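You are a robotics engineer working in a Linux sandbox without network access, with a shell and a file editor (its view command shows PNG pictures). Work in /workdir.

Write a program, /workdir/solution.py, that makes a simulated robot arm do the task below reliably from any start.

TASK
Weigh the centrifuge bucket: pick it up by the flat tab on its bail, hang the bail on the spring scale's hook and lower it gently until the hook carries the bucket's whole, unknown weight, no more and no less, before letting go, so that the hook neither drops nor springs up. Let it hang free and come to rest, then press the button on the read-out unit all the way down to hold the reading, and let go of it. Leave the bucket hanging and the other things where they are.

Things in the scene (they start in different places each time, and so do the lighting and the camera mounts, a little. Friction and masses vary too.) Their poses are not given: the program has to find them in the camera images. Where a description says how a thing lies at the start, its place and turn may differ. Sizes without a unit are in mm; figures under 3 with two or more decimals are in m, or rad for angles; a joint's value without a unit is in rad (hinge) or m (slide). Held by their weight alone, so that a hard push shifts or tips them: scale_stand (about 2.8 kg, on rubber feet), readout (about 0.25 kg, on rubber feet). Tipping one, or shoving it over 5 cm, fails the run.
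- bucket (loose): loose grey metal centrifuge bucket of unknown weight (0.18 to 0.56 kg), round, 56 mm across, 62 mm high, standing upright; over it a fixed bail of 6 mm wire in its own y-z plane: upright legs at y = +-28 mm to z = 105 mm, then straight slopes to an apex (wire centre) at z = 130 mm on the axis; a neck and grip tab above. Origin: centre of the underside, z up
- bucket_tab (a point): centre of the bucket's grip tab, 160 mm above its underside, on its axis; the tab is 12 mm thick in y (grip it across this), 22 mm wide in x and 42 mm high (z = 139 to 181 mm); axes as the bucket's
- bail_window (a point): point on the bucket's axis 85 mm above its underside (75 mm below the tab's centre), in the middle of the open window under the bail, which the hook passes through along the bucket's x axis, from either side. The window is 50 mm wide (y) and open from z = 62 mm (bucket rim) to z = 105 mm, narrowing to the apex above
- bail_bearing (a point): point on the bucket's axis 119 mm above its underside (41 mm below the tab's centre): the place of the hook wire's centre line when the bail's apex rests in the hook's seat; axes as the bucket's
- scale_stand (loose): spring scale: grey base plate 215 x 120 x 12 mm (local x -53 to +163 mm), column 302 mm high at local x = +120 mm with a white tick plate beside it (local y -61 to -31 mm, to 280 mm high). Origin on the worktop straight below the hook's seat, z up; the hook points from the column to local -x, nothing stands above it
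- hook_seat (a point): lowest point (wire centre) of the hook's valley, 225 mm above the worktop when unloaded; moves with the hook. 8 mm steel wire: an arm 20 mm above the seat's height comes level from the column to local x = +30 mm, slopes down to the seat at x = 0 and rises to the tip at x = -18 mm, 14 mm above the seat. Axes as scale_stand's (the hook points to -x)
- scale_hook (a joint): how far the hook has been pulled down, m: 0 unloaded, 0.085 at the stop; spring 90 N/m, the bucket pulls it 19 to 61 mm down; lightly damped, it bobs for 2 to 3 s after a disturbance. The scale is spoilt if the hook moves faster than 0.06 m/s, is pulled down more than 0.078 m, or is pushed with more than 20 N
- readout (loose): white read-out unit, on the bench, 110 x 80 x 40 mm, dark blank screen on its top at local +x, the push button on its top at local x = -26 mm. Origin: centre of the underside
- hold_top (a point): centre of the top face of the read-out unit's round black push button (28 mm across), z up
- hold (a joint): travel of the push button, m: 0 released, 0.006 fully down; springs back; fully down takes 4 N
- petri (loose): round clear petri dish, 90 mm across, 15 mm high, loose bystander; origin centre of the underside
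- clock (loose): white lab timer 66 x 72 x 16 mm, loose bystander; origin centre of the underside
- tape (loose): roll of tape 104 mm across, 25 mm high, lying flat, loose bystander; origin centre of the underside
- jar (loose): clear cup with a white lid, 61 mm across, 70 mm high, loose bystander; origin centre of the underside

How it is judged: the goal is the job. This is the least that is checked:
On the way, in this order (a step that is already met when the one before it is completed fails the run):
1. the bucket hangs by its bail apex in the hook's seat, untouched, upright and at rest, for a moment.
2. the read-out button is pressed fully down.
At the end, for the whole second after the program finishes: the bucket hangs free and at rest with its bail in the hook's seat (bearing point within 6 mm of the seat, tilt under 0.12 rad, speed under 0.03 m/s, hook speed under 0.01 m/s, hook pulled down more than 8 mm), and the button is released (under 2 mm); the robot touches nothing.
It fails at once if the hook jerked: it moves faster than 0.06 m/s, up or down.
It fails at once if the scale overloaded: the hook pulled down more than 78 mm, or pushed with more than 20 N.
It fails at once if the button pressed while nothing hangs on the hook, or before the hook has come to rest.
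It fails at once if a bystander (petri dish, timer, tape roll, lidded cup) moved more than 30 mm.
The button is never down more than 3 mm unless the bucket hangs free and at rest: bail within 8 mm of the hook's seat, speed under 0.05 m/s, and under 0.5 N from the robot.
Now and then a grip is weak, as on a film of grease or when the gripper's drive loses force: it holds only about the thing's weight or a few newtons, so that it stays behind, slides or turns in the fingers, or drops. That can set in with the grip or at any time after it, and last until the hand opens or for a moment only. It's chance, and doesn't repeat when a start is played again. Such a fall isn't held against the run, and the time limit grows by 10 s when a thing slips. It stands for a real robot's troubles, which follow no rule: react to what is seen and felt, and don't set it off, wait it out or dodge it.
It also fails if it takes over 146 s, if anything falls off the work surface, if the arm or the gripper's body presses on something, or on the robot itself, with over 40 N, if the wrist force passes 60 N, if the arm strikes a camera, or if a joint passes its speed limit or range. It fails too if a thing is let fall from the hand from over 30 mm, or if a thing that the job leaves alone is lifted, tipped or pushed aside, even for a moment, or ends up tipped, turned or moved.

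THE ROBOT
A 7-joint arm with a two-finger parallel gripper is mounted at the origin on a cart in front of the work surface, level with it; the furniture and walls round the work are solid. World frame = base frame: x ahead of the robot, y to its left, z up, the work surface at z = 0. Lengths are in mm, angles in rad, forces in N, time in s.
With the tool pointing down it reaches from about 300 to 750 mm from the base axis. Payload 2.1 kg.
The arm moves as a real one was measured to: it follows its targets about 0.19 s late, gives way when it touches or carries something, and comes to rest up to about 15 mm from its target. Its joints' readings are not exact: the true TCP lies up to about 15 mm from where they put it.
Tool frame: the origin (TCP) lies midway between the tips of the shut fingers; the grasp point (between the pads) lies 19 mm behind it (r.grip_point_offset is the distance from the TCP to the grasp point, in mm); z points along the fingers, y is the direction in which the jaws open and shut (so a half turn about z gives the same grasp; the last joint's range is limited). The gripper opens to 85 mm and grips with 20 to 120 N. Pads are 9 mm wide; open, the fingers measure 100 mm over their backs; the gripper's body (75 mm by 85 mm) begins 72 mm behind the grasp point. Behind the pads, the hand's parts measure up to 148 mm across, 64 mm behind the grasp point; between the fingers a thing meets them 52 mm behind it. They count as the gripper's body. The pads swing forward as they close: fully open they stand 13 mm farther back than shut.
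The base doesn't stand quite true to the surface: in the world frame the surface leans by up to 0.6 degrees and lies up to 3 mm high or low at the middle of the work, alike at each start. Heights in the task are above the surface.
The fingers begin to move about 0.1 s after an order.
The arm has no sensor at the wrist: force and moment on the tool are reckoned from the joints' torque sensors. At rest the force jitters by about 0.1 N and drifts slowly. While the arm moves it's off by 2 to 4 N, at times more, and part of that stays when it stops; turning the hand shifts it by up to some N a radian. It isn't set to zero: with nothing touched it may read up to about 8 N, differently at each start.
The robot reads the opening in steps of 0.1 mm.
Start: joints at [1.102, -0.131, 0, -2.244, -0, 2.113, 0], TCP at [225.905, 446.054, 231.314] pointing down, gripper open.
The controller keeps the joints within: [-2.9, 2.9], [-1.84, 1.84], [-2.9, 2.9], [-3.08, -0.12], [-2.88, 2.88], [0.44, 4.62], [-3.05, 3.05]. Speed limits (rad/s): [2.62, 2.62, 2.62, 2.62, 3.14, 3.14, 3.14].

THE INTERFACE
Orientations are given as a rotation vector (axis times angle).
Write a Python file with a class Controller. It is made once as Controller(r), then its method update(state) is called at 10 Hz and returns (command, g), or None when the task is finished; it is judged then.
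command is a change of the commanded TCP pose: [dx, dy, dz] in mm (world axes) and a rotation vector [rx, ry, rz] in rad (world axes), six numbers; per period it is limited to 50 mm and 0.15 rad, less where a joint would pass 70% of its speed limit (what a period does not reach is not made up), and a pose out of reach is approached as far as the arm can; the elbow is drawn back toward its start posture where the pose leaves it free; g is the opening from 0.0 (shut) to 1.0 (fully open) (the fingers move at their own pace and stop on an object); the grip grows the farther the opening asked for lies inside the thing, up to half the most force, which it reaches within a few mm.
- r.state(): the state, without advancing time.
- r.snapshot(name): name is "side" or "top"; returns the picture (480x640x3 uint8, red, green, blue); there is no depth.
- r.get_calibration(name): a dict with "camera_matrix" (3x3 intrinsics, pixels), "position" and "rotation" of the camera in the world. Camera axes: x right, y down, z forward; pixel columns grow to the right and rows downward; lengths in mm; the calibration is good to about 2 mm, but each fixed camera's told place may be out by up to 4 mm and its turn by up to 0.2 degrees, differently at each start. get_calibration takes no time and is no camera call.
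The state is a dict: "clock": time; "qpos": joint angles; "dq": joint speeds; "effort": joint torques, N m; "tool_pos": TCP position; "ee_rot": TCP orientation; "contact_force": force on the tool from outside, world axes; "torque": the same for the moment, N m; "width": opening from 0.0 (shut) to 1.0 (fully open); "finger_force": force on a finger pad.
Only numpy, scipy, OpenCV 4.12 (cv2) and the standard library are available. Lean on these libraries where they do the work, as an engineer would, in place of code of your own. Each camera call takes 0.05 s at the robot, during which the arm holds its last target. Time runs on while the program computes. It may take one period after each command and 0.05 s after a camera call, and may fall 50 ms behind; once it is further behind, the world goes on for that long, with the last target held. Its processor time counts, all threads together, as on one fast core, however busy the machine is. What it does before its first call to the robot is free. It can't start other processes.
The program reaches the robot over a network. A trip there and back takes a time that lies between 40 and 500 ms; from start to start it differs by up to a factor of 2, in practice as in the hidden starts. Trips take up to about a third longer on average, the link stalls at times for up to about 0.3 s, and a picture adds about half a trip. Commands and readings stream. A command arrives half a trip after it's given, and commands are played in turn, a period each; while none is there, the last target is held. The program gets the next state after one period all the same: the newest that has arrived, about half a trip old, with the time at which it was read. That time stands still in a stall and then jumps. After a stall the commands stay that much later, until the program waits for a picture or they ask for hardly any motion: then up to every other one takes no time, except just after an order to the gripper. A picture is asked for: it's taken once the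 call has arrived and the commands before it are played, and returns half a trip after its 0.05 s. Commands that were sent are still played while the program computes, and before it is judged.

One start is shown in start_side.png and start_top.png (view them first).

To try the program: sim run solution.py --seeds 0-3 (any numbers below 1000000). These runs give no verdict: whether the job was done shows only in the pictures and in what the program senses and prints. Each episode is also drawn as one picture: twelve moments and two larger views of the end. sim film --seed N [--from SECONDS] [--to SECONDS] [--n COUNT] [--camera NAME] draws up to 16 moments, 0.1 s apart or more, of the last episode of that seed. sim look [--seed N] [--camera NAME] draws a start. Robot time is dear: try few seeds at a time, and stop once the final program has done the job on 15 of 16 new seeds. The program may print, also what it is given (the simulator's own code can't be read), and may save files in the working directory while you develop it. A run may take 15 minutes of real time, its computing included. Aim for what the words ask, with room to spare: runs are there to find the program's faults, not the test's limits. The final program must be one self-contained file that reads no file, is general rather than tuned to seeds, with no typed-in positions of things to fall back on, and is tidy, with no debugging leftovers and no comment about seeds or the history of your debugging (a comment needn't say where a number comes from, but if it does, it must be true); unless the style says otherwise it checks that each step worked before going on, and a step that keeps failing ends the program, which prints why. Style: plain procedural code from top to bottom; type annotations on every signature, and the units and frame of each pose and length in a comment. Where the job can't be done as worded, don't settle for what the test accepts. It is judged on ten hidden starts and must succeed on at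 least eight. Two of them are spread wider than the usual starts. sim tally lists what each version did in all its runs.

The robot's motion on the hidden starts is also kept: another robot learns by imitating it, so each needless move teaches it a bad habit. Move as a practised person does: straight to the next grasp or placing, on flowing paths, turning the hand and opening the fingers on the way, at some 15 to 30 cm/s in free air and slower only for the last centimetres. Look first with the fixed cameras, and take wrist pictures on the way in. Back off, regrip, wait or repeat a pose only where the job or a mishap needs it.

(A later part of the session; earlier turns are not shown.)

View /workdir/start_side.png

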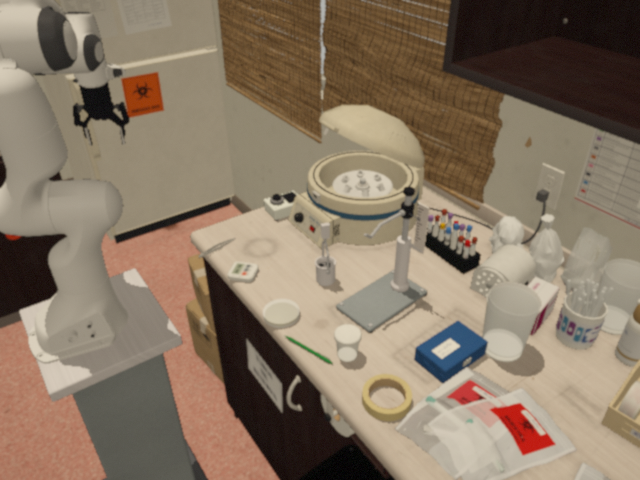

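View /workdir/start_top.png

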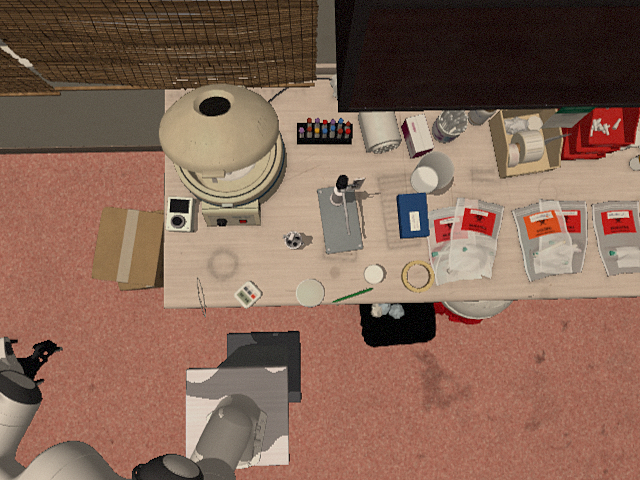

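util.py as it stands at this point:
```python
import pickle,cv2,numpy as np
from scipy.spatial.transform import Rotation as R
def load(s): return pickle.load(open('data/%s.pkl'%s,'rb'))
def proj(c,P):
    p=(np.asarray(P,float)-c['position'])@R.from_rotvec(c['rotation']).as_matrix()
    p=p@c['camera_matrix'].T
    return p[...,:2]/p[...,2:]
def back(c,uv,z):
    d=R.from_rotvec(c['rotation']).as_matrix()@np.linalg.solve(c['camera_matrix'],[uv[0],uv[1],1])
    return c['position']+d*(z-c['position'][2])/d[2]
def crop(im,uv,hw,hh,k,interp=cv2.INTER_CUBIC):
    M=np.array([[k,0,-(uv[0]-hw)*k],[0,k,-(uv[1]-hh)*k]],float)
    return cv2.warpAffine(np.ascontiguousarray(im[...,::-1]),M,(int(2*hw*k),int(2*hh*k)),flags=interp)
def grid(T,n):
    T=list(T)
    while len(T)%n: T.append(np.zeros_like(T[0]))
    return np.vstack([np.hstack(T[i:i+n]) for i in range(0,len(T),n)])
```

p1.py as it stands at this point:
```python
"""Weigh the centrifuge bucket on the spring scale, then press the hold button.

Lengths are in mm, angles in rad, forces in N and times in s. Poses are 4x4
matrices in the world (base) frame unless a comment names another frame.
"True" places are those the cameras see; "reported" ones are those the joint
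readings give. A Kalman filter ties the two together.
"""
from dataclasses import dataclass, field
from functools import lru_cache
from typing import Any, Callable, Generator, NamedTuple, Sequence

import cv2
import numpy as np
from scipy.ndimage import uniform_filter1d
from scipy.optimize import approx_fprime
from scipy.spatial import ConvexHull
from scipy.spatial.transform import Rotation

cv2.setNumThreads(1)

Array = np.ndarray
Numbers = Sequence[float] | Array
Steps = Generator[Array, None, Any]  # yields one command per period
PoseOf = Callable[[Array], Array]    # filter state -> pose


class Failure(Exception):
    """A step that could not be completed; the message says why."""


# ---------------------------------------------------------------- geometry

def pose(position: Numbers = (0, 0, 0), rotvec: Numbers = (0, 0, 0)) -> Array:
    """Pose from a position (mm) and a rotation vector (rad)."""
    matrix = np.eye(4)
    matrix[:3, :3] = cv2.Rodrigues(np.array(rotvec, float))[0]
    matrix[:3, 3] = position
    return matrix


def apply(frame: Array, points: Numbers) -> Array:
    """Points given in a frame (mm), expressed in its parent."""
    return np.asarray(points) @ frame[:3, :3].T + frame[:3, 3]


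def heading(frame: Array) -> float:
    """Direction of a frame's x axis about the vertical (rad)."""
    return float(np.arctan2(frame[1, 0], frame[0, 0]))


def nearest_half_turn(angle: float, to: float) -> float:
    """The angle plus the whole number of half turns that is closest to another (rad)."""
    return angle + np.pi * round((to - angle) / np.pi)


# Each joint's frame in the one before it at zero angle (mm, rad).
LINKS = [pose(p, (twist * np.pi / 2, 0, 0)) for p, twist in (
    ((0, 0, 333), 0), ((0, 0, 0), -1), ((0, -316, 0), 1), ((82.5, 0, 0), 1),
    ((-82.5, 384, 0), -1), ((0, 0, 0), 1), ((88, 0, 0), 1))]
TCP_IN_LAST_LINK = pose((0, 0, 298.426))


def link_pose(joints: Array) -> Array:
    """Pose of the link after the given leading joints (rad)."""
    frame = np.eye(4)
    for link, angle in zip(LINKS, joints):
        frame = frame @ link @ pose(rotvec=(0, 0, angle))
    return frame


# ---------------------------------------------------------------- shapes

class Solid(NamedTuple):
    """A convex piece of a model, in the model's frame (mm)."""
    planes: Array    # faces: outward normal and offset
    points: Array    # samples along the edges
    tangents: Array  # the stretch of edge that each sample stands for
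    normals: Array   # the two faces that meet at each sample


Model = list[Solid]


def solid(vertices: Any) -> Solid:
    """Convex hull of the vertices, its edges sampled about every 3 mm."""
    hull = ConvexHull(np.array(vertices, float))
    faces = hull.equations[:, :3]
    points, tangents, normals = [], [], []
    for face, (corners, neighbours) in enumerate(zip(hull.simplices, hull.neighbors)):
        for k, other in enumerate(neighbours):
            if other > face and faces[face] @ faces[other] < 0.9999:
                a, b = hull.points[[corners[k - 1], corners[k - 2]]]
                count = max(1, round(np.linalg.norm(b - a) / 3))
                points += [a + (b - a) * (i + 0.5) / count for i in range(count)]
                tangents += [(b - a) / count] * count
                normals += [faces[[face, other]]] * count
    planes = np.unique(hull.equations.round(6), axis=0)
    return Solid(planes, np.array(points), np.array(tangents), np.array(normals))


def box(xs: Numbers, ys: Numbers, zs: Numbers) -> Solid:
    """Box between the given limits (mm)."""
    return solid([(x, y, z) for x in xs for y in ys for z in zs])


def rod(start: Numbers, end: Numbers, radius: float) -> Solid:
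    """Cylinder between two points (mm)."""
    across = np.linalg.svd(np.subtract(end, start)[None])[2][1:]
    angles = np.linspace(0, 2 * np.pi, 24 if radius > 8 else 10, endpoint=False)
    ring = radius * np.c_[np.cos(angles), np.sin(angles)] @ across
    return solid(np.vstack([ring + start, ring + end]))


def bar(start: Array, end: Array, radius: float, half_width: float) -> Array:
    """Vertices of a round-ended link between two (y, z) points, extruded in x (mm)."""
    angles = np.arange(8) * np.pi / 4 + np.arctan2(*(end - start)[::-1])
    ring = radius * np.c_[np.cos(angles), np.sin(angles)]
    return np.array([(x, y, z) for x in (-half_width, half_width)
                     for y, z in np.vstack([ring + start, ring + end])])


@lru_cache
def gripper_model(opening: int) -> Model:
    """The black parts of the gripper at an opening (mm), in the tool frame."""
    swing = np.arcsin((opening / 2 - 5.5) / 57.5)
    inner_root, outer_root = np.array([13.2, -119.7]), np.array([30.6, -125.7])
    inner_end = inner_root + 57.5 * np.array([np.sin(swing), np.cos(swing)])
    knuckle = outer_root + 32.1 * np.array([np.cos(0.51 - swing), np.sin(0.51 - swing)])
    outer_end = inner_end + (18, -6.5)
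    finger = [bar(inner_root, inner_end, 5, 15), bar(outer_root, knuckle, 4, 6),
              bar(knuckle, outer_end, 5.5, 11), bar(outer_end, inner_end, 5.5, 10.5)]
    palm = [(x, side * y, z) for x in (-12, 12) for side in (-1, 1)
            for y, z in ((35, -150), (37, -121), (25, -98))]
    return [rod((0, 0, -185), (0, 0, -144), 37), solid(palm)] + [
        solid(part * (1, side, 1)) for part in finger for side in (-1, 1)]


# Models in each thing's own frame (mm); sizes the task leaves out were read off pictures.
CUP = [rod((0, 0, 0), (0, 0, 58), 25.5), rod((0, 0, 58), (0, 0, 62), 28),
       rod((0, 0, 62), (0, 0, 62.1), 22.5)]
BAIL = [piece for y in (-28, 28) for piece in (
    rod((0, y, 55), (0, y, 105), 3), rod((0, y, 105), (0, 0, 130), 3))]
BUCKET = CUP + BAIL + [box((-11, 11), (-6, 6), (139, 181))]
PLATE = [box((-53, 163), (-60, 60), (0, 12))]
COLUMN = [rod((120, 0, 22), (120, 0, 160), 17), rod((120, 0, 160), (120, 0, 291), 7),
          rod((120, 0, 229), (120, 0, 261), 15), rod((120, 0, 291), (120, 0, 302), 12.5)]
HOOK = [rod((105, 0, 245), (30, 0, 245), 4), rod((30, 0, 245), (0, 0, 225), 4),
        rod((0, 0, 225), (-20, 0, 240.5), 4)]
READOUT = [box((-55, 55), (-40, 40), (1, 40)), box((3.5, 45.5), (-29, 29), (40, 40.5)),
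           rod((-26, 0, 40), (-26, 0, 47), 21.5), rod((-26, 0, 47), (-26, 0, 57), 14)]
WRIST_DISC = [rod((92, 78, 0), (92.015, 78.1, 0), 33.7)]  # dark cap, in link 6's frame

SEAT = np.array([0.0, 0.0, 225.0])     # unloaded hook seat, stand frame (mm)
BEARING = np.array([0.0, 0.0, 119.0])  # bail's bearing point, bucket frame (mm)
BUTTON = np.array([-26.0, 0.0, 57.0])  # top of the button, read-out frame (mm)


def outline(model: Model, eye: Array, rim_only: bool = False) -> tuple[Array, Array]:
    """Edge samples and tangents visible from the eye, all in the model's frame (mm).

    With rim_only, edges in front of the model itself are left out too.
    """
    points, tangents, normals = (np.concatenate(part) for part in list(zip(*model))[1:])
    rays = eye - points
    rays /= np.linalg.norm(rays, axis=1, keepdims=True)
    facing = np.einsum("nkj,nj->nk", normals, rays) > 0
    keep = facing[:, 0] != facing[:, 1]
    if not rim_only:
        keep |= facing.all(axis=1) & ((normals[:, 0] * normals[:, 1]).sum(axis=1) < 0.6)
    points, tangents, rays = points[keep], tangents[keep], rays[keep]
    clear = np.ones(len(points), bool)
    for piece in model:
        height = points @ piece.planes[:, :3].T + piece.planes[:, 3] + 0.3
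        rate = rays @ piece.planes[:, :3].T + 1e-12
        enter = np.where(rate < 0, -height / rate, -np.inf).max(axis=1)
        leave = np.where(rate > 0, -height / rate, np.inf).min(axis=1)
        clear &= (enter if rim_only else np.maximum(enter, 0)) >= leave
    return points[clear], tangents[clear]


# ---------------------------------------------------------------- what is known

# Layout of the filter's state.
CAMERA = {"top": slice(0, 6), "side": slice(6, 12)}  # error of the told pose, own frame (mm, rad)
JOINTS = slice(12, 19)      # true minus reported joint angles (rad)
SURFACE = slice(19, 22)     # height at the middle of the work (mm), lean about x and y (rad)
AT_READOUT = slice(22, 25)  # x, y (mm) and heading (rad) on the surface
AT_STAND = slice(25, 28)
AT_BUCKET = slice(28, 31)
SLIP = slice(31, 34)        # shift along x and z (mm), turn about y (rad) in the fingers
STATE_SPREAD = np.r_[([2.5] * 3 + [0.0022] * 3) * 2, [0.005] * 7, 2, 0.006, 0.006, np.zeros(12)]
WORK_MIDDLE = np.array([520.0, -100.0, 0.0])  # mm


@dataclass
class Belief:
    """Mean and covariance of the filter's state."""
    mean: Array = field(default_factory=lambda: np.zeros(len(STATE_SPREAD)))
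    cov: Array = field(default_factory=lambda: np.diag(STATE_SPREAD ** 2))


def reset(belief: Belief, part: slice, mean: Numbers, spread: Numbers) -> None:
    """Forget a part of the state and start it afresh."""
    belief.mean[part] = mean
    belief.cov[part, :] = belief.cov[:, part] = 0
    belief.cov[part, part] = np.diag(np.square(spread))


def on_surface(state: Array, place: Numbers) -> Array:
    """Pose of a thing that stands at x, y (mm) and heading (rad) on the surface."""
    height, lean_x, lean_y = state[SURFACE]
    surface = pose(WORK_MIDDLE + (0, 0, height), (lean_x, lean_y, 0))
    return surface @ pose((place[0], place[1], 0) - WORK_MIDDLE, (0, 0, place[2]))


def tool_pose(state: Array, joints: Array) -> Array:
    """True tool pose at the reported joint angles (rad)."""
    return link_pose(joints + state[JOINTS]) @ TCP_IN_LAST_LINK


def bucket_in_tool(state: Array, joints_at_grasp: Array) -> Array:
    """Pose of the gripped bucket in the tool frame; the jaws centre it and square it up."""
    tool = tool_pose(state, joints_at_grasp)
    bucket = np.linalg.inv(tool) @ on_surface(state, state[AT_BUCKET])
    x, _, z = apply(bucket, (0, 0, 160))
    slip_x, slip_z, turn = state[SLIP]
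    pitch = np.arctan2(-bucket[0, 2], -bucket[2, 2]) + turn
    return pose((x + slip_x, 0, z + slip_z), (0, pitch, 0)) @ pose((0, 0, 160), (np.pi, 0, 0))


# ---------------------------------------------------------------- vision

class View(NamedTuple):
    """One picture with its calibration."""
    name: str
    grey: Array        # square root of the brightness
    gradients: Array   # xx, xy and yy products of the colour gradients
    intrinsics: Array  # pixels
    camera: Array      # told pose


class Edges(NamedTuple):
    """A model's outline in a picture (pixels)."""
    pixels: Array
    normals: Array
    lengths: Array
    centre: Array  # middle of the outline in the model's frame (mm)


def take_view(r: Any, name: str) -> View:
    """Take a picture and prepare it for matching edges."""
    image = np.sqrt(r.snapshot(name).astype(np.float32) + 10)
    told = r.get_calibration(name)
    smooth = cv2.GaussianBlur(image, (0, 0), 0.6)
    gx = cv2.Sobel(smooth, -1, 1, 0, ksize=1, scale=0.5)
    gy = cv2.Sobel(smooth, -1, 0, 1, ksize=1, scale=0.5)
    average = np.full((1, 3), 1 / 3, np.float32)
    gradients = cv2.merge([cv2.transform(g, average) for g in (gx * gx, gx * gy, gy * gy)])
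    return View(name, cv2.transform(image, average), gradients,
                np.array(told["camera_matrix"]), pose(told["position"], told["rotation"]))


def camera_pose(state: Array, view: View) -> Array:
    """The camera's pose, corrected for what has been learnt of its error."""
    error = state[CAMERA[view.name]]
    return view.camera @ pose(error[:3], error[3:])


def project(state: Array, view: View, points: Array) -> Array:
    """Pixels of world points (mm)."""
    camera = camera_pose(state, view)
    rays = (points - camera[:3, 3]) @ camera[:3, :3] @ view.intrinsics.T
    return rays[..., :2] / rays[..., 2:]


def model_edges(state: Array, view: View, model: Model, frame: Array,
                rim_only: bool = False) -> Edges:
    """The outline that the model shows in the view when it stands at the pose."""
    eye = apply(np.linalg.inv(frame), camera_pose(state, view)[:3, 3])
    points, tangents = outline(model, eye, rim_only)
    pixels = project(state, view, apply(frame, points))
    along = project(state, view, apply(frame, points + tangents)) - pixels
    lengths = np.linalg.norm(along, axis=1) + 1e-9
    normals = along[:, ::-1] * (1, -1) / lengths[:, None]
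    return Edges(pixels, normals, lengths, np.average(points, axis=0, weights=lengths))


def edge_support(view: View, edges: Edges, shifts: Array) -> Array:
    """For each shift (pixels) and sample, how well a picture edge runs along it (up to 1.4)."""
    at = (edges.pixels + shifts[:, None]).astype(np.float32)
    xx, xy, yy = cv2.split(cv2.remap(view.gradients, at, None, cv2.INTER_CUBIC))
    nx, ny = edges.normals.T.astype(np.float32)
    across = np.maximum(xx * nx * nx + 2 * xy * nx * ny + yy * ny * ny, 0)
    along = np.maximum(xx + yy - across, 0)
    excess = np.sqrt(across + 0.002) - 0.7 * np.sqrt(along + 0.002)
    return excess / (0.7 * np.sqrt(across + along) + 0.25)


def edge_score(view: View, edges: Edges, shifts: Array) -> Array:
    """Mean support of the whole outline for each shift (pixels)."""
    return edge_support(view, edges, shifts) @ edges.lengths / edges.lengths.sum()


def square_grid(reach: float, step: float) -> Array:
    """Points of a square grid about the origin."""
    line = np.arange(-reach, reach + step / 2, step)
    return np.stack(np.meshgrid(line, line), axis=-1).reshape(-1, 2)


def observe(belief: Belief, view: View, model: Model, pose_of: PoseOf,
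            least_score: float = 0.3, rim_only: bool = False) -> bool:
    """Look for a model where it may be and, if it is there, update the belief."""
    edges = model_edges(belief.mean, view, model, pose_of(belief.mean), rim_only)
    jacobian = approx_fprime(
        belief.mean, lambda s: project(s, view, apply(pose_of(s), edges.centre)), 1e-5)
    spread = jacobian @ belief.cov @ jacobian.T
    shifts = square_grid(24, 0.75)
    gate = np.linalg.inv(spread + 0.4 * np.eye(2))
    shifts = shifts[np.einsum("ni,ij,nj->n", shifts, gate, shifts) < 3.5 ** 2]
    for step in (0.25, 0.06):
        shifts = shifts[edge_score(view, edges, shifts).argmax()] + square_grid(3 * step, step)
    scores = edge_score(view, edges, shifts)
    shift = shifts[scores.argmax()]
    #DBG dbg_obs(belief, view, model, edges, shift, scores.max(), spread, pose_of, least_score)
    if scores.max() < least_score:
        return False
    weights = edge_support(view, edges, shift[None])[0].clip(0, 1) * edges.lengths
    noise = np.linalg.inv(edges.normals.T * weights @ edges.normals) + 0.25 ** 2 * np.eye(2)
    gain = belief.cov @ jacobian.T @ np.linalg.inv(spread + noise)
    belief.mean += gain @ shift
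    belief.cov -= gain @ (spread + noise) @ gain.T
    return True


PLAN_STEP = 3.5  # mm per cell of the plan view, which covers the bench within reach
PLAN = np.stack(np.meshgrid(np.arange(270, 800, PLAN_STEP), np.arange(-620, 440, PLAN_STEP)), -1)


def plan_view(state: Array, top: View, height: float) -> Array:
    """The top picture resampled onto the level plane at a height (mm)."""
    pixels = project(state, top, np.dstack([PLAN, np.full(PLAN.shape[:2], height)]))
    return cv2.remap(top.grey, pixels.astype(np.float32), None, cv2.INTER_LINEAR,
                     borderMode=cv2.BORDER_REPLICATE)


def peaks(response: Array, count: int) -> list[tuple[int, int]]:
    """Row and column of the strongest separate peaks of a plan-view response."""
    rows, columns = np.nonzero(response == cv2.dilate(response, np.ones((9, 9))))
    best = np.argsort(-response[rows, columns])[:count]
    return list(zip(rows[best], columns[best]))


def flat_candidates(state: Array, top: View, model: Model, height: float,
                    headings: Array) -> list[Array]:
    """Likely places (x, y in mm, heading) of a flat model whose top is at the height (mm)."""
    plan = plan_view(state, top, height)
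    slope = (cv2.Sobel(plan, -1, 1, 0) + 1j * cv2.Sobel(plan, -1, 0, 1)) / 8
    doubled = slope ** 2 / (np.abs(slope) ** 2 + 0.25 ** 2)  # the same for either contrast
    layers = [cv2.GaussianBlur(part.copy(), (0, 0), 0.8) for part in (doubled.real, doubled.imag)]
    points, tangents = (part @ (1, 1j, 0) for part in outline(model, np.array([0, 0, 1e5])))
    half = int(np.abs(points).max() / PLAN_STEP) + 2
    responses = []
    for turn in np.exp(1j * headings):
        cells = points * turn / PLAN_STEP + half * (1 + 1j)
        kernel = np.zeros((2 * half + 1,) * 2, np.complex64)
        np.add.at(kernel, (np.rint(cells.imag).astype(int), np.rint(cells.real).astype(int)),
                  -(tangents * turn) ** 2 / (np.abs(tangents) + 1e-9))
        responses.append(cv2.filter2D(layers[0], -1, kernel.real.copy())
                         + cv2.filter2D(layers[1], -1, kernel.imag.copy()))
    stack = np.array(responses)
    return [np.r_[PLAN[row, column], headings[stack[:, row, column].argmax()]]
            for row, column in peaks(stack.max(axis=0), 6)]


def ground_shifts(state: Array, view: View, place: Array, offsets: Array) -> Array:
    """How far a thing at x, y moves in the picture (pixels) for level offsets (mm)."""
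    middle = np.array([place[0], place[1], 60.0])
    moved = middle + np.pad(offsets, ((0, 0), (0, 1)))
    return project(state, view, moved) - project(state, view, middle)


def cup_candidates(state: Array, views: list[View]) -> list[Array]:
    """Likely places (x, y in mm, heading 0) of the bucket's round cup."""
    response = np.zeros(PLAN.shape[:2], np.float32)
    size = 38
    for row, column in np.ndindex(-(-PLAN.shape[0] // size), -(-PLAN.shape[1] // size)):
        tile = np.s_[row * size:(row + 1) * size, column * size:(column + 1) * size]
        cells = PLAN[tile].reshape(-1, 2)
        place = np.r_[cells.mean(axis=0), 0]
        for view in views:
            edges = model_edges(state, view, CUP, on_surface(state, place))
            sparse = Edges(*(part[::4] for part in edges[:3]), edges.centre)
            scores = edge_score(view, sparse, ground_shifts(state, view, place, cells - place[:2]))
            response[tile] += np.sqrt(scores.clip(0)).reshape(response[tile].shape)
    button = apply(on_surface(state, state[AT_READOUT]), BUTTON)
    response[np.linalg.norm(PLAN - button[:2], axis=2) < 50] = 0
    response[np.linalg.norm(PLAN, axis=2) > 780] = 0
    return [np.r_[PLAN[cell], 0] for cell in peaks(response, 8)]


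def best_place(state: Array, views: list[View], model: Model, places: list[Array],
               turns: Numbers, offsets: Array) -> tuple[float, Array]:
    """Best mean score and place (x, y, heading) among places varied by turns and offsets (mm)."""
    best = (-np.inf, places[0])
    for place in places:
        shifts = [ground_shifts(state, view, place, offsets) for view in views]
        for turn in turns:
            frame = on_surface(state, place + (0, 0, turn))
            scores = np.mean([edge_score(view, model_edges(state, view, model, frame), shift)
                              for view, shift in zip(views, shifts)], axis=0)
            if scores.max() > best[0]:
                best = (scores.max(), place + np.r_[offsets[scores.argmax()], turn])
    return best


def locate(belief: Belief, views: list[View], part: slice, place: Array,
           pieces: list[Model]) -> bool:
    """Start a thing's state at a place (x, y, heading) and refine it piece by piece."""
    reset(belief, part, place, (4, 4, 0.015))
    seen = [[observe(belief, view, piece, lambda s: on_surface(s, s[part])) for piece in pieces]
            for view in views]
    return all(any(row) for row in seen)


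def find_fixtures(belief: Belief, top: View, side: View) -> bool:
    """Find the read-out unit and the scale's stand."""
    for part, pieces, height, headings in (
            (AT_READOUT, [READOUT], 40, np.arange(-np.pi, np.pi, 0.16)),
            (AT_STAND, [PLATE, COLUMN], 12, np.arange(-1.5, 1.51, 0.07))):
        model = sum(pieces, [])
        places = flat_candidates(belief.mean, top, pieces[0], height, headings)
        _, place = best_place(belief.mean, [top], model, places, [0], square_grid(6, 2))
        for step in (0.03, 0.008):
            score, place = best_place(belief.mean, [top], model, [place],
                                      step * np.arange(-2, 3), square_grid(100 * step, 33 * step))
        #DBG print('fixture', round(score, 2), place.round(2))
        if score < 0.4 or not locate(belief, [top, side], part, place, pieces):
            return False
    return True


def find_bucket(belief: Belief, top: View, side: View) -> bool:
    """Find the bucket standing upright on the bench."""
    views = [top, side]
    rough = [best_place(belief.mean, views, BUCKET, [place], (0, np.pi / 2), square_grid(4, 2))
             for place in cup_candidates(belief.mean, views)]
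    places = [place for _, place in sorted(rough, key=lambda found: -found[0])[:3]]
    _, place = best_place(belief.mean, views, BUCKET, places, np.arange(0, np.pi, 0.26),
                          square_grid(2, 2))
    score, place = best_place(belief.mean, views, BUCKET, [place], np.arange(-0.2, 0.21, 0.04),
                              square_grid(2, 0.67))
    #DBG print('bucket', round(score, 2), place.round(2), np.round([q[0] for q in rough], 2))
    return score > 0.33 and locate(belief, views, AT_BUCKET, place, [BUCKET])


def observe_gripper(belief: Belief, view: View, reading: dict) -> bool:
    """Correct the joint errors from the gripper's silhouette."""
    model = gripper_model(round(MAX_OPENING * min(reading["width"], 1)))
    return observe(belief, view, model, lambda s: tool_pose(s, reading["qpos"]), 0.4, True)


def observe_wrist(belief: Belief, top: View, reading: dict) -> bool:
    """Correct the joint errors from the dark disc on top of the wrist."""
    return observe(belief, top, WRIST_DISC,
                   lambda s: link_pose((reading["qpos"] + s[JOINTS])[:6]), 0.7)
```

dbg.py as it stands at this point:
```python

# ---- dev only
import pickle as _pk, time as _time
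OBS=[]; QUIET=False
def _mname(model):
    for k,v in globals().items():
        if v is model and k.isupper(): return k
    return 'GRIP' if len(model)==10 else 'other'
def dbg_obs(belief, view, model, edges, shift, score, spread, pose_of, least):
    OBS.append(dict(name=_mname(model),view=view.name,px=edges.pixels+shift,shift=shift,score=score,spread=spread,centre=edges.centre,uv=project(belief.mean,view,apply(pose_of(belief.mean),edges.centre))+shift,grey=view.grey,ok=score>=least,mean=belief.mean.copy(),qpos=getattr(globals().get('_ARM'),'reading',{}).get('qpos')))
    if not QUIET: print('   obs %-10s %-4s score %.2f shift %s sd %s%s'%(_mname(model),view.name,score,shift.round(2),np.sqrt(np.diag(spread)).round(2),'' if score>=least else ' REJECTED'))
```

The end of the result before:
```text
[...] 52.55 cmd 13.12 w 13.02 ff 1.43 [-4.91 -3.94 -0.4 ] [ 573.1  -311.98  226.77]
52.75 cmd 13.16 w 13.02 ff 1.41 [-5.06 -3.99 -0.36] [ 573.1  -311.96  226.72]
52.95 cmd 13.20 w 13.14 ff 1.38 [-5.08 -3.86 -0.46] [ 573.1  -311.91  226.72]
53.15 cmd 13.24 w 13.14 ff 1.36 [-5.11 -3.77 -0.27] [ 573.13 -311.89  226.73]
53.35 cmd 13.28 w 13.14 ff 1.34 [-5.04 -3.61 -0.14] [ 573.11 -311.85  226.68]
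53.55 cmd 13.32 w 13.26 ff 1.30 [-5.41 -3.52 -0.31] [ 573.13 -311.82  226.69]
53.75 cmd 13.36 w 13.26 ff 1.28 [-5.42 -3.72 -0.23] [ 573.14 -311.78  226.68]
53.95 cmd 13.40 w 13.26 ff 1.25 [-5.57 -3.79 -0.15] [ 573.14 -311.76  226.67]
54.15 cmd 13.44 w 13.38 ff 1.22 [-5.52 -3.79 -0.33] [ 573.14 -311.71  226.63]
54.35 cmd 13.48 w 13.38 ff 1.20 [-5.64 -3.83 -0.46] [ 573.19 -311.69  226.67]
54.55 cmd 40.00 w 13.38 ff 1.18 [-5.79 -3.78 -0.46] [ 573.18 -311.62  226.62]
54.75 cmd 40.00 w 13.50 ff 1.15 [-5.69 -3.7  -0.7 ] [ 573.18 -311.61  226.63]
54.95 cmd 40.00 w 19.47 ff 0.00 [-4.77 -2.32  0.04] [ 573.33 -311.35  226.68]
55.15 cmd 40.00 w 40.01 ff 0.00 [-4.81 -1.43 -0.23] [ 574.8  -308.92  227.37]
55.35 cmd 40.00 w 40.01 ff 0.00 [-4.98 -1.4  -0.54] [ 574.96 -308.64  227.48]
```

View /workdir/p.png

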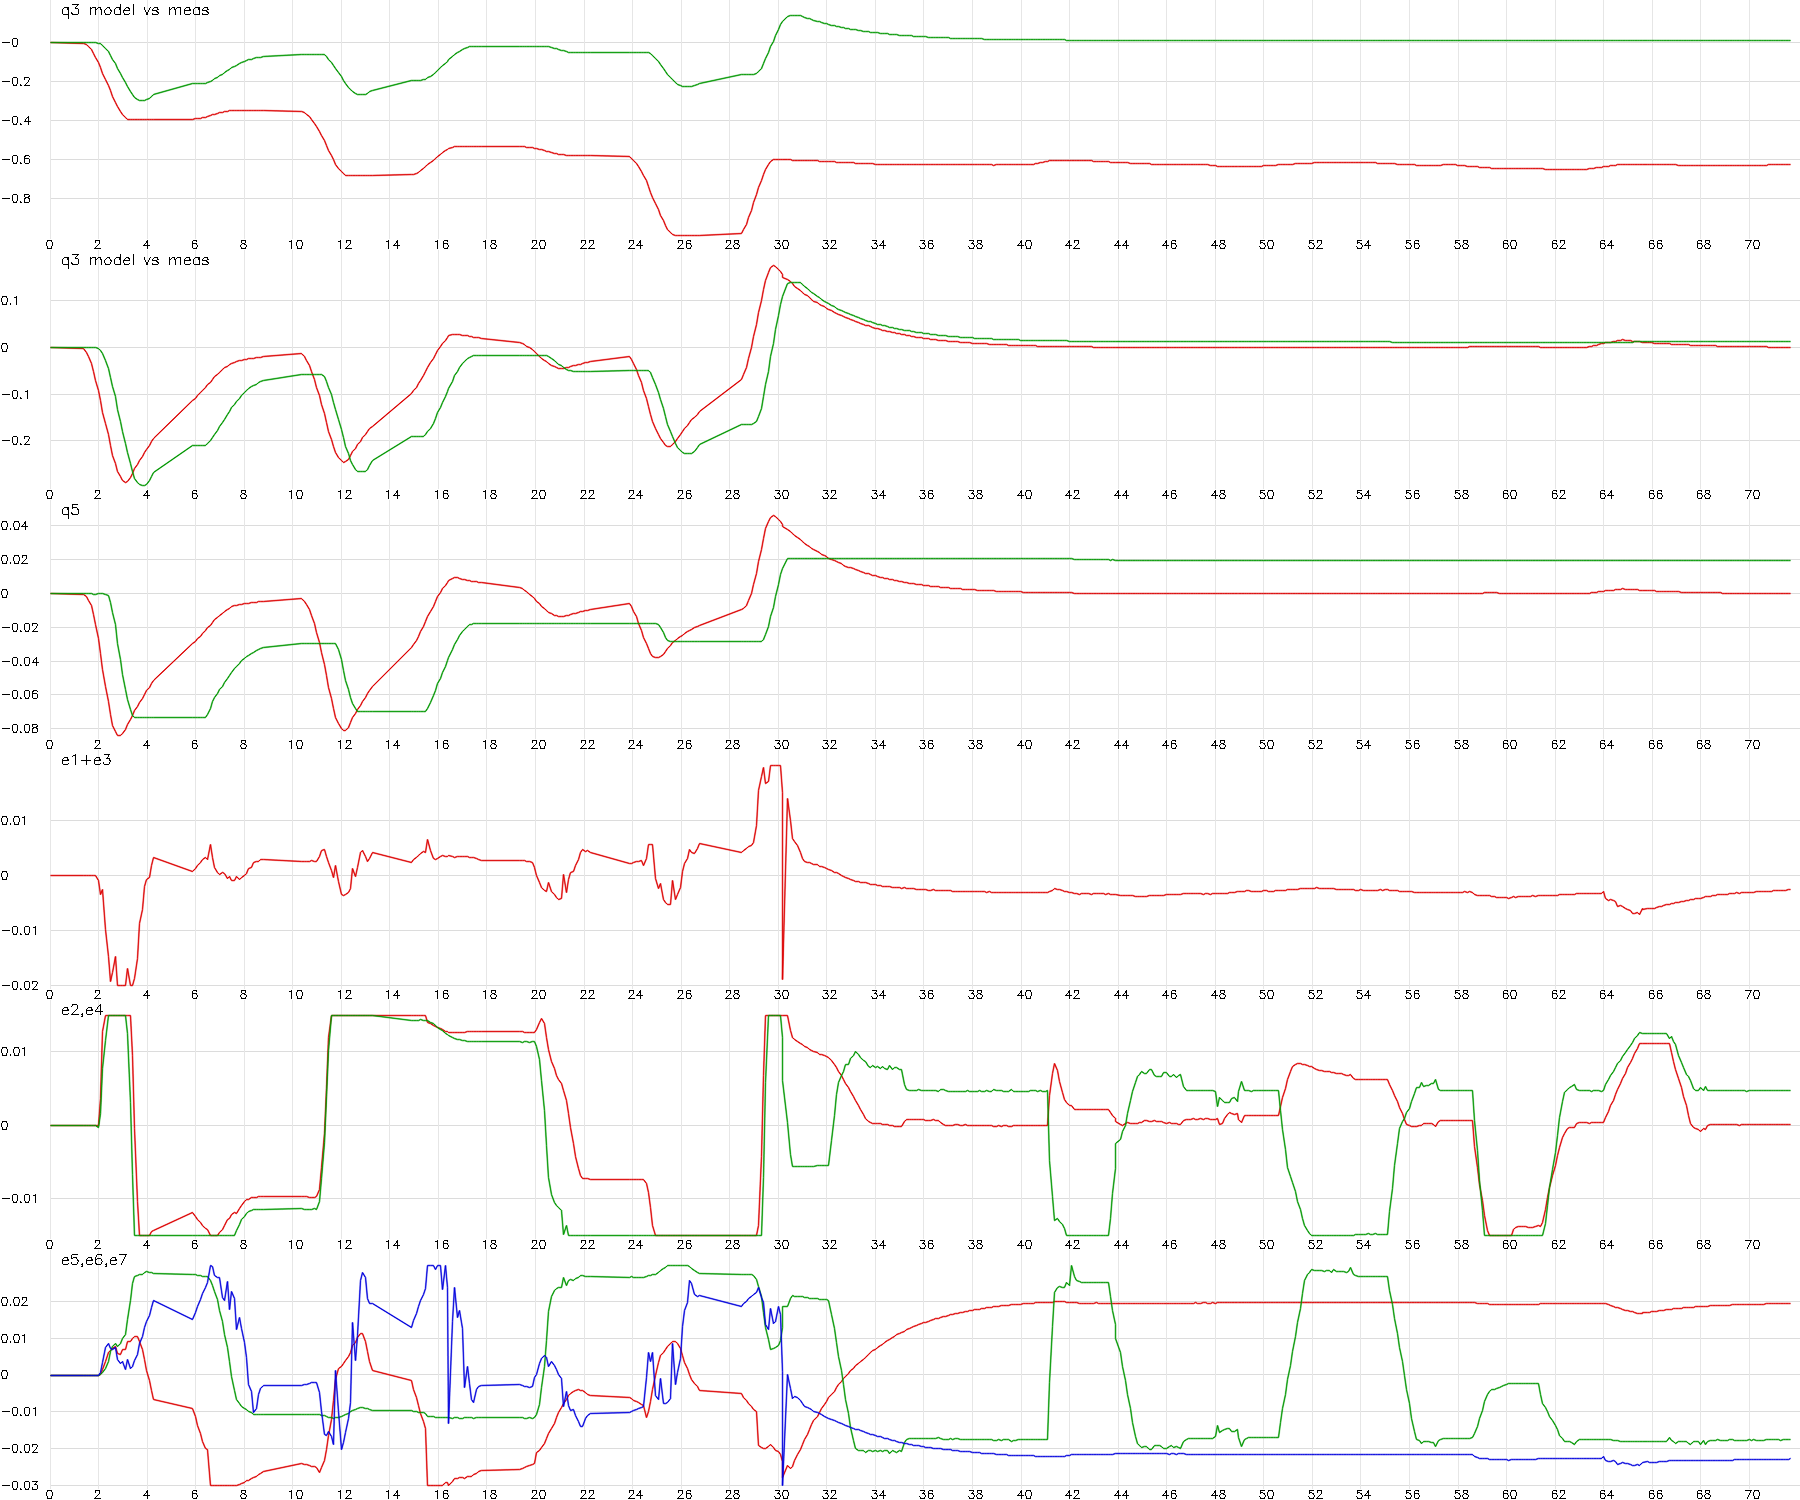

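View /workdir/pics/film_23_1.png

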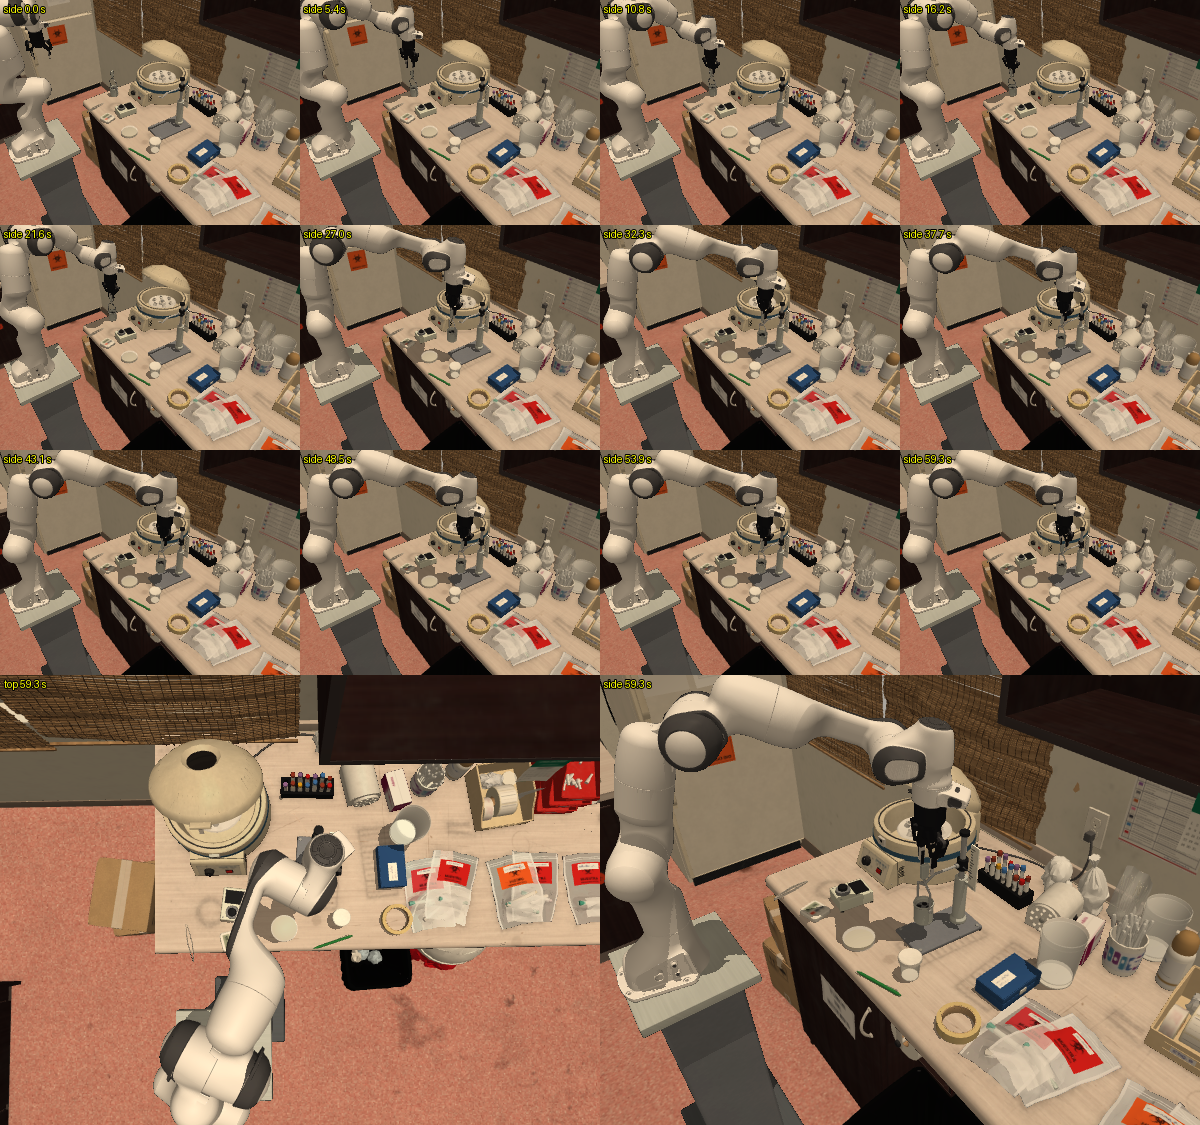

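```bash
cd /workdir; python3 - <<'E'
s=open('p1.py').read()
s=s.replace('''    camera: Array      # told pose
''','''    camera: Array      # told pose
    reading: dict      # the robot's state at that moment
''')
s=s.replace('''    image = np.sqrt(r.snapshot(name).astype(np.float32) + 10)
    told = r.get_calibration(name)
''','''    picture, reading, told = r.snapshot(name), r.state(), r.get_calibration(name)
    image = np.sqrt(picture.astype(np.float32) + 10)
''').replace('''told["rotation"]))''','''told["rotation"]), reading)''')
a=s.index('def observe_gripper')
s=s[:a]+'''def observe_gripper(belief: Belief, view: View) -> bool:
    """Correct the joint errors from the gripper's silhouette."""
    model = gripper_model(round(MAX_OPENING * min(view.reading["width"], 1)))
    return observe(belief, view, model, lambda s: tool_pose(s, view.reading["qpos"]), 0.4, True)


def observe_hand(belief: Belief, top: View, side: View) -> bool:
    """Correct the joint errors from the gripper and from the dark disc on top of the wrist."""
    gripper_seen = observe_gripper(belief, side)
    disc_seen = observe(belief, top, WRIST_DISC,
                        lambda s: link_pose((top.reading["qpos"] + s[JOINTS])[:6]), 0.7)
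    return gripper_seen or disc_seen

'''
s=s.replace('''STATE_SPREAD = np.r_[([2.5] * 3 + [0.0022] * 3) * 2, [0.005] * 7, 2, 0.006, 0.006, np.zeros(12)]''','''HANGING = slice(34, 37)     # the hanging bucket's bearing point from the unloaded seat (mm)
STATE_SPREAD = np.r_[([2.5] * 3 + [0.0022] * 3) * 2, [0.005] * 7, 2, 0.006, 0.006, np.zeros(15)]''')
s=s.replace("BUCKET = CUP + BAIL + [box","BELOW_TAB = CUP + BAIL\nBUCKET = BELOW_TAB + [box")
s=s.replace("(92, 78, 0), (92.015, 78.1, 0), 33.7","(92, 68, 0), (92.015, 68.1, 0), 34.1")
s=s.replace('''BUTTON = np.array([-26.0, 0.0, 57.0])  # top of the button, read-out frame (mm)
''','''BUTTON = np.array([-26.0, 0.0, 57.0])  # top of the button, read-out frame (mm)
MAX_OPENING = 85.0                     # mm
''')
open('p1.py','w').write(s)
s=open('dbg.py').read()
s=s.replace("qpos=getattr(globals().get('_ARM'),'reading',{}).get('qpos')","qpos=view.reading['qpos'],clock=view.reading['clock'],K=view.intrinsics,C=view.camera")
open('dbg.py','w').write(s)
E
cat > fr.py <<'E'
class FR:
    def __init__(s,d): s.d=d
    def snapshot(s,n): return s.d[n]
    def get_calibration(s,n): return s.d[n+'_cal']
    def state(s): return s.d['st']
E
cat > t11.py <<'E'
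from util import load; from fr import FR
exec(open('p1.py').read().replace('#DBG ','')+open('dbg.py').read())
np.set_printoptions(suppress=True,precision=2,linewidth=200)
L,P=load('exp1'); QUIET=True
for z in (60,64,68,72,76):
  for x in (88,92):
    WRIST_DISC=[rod((x,z,0),(x+.015,z+.1,0),33.7*(1+(78-z)/830))]; OBS.clear()
    b=Belief(); top,side=[take_view(FR(P[0]),n) for n in ('top','side')]; find_fixtures(b,top,side); find_bucket(b,top,side); observe_gripper(b,side); observe_gripper(b,top)
    for d in P[1:]: observe_hand(b,*[take_view(FR(d),n) for n in ('top','side')])
    print('R',z,x,sum(o['shift']@np.linalg.solve(o['spread']+.08*np.eye(2),o['shift']) for o in OBS).round(1),np.array([o['shift'] for o in OBS if o['name']=='WRIST_DISC']).ravel())
E
OMP_NUM_THREADS=1 python3 t11.py | grep '^R'
python3 - <<'E'
from util import *
np.set_printoptions(suppress=True,precision=2,linewidth=200)
L,P=load('exp1'); L=[l for l in L if l['clock']>32 and l['dq'][3]<-.006 and l['dq'][5]>.006]
F=np.array([np.r_[l['contact_force'],l['torque']] for l in L]); print(len(L),F.mean(0),F.std(0)); print(np.corrcoef(F.T))
X=np.c_[F[:,[0,1,3,4,5]],np.ones(len(F))]; c=np.linalg.lstsq(X,F[:,2],rcond=None)[0]; print(c,(F[:,2]-X@c).std())
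z=F[:,2]-F[:,2].mean(); print([round(np.mean(z[k:]*z[:len(z)-k])/z.var(),2) for k in range(15)])
E
```

```text
R 60 88 130.4 [-3.   -3.07  0.5  -0.37  1.63  1.06  0.56  0.5   0.81  1.13  1.12  1.56]
R 60 92 93.5 [-2.25 -1.06  0.31  0.    1.13  1.13  0.37  0.44  0.5   0.94  0.56  1.19]
R 64 88 99.0 [-2.   -3.06  0.44 -0.25  1.19  0.94  0.31  0.31  0.56  0.88  0.69  1.25]
R 64 92 68.2 [-1.25 -1.    0.31  0.    0.63  0.94  0.12  0.37  0.13  0.69  0.19  0.94]
R 68 88 79.6 [-1.   -3.    0.44 -0.25  0.69  0.81  0.19  0.25  0.19  0.63  0.25  1.06]
R 68 92 60.9 [-0.25 -0.94  0.31  0.06  0.19  0.75 -0.06  0.25 -0.13  0.5  -0.31  0.57]
R 72 88 70.9 [ 0.   -2.94  0.37 -0.19  0.31  0.56 -0.06  0.13 -0.12  0.44 -0.13  0.75]
R 72 92 62.1 [ 0.75 -0.88  0.19  0.06 -0.25  0.56 -0.19  0.19 -0.38  0.25 -0.62  0.5 ]
R 76 88 70.7 [ 1.   -2.88  0.31 -0.19 -0.13  0.38 -0.19  0.06 -0.38  0.19 -0.56  0.5 ]
R 76 92 69.9 [ 1.75 -0.81  0.13  0.   -0.69  0.44 -0.38  0.12 -0.69  0.   -1.06  0.13]
116 [ 5.57 -2.93 -0.53 -0.53 -0.96 -0.33] [0.7  0.76 0.74 0.14 0.12 0.04]
[[ 1.   -0.11 -0.06 -0.13 -0.99 -0.94]
 [-0.11  1.    0.15  0.96  0.1   0.34]
 [-0.06  0.15  1.    0.42 -0.01  0.11]
 [-0.13  0.96  0.42  1.    0.1   0.35]
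 [-0.99  0.1  -0.01  0.1   1.    0.93]
 [-0.94  0.34  0.11  0.35  0.93  1.  ]]
[-0.55 -2.67 16.   -3.25 -0.11  0.08] 0.22244537374266043
[np.float64(1.0), np.float64(0.65), np.float64(0.41), np.float64(0.17), np.float64(-0.02), np.float64(-0.05), np.float64(-0.18), np.float64(-0.19), np.float64(-0.21), np.float64(-0.26), np.float64(-0.22), np.float64(-0.21), np.float64(-0.1), np.float64(0.01), np.float64(0.15)]
```

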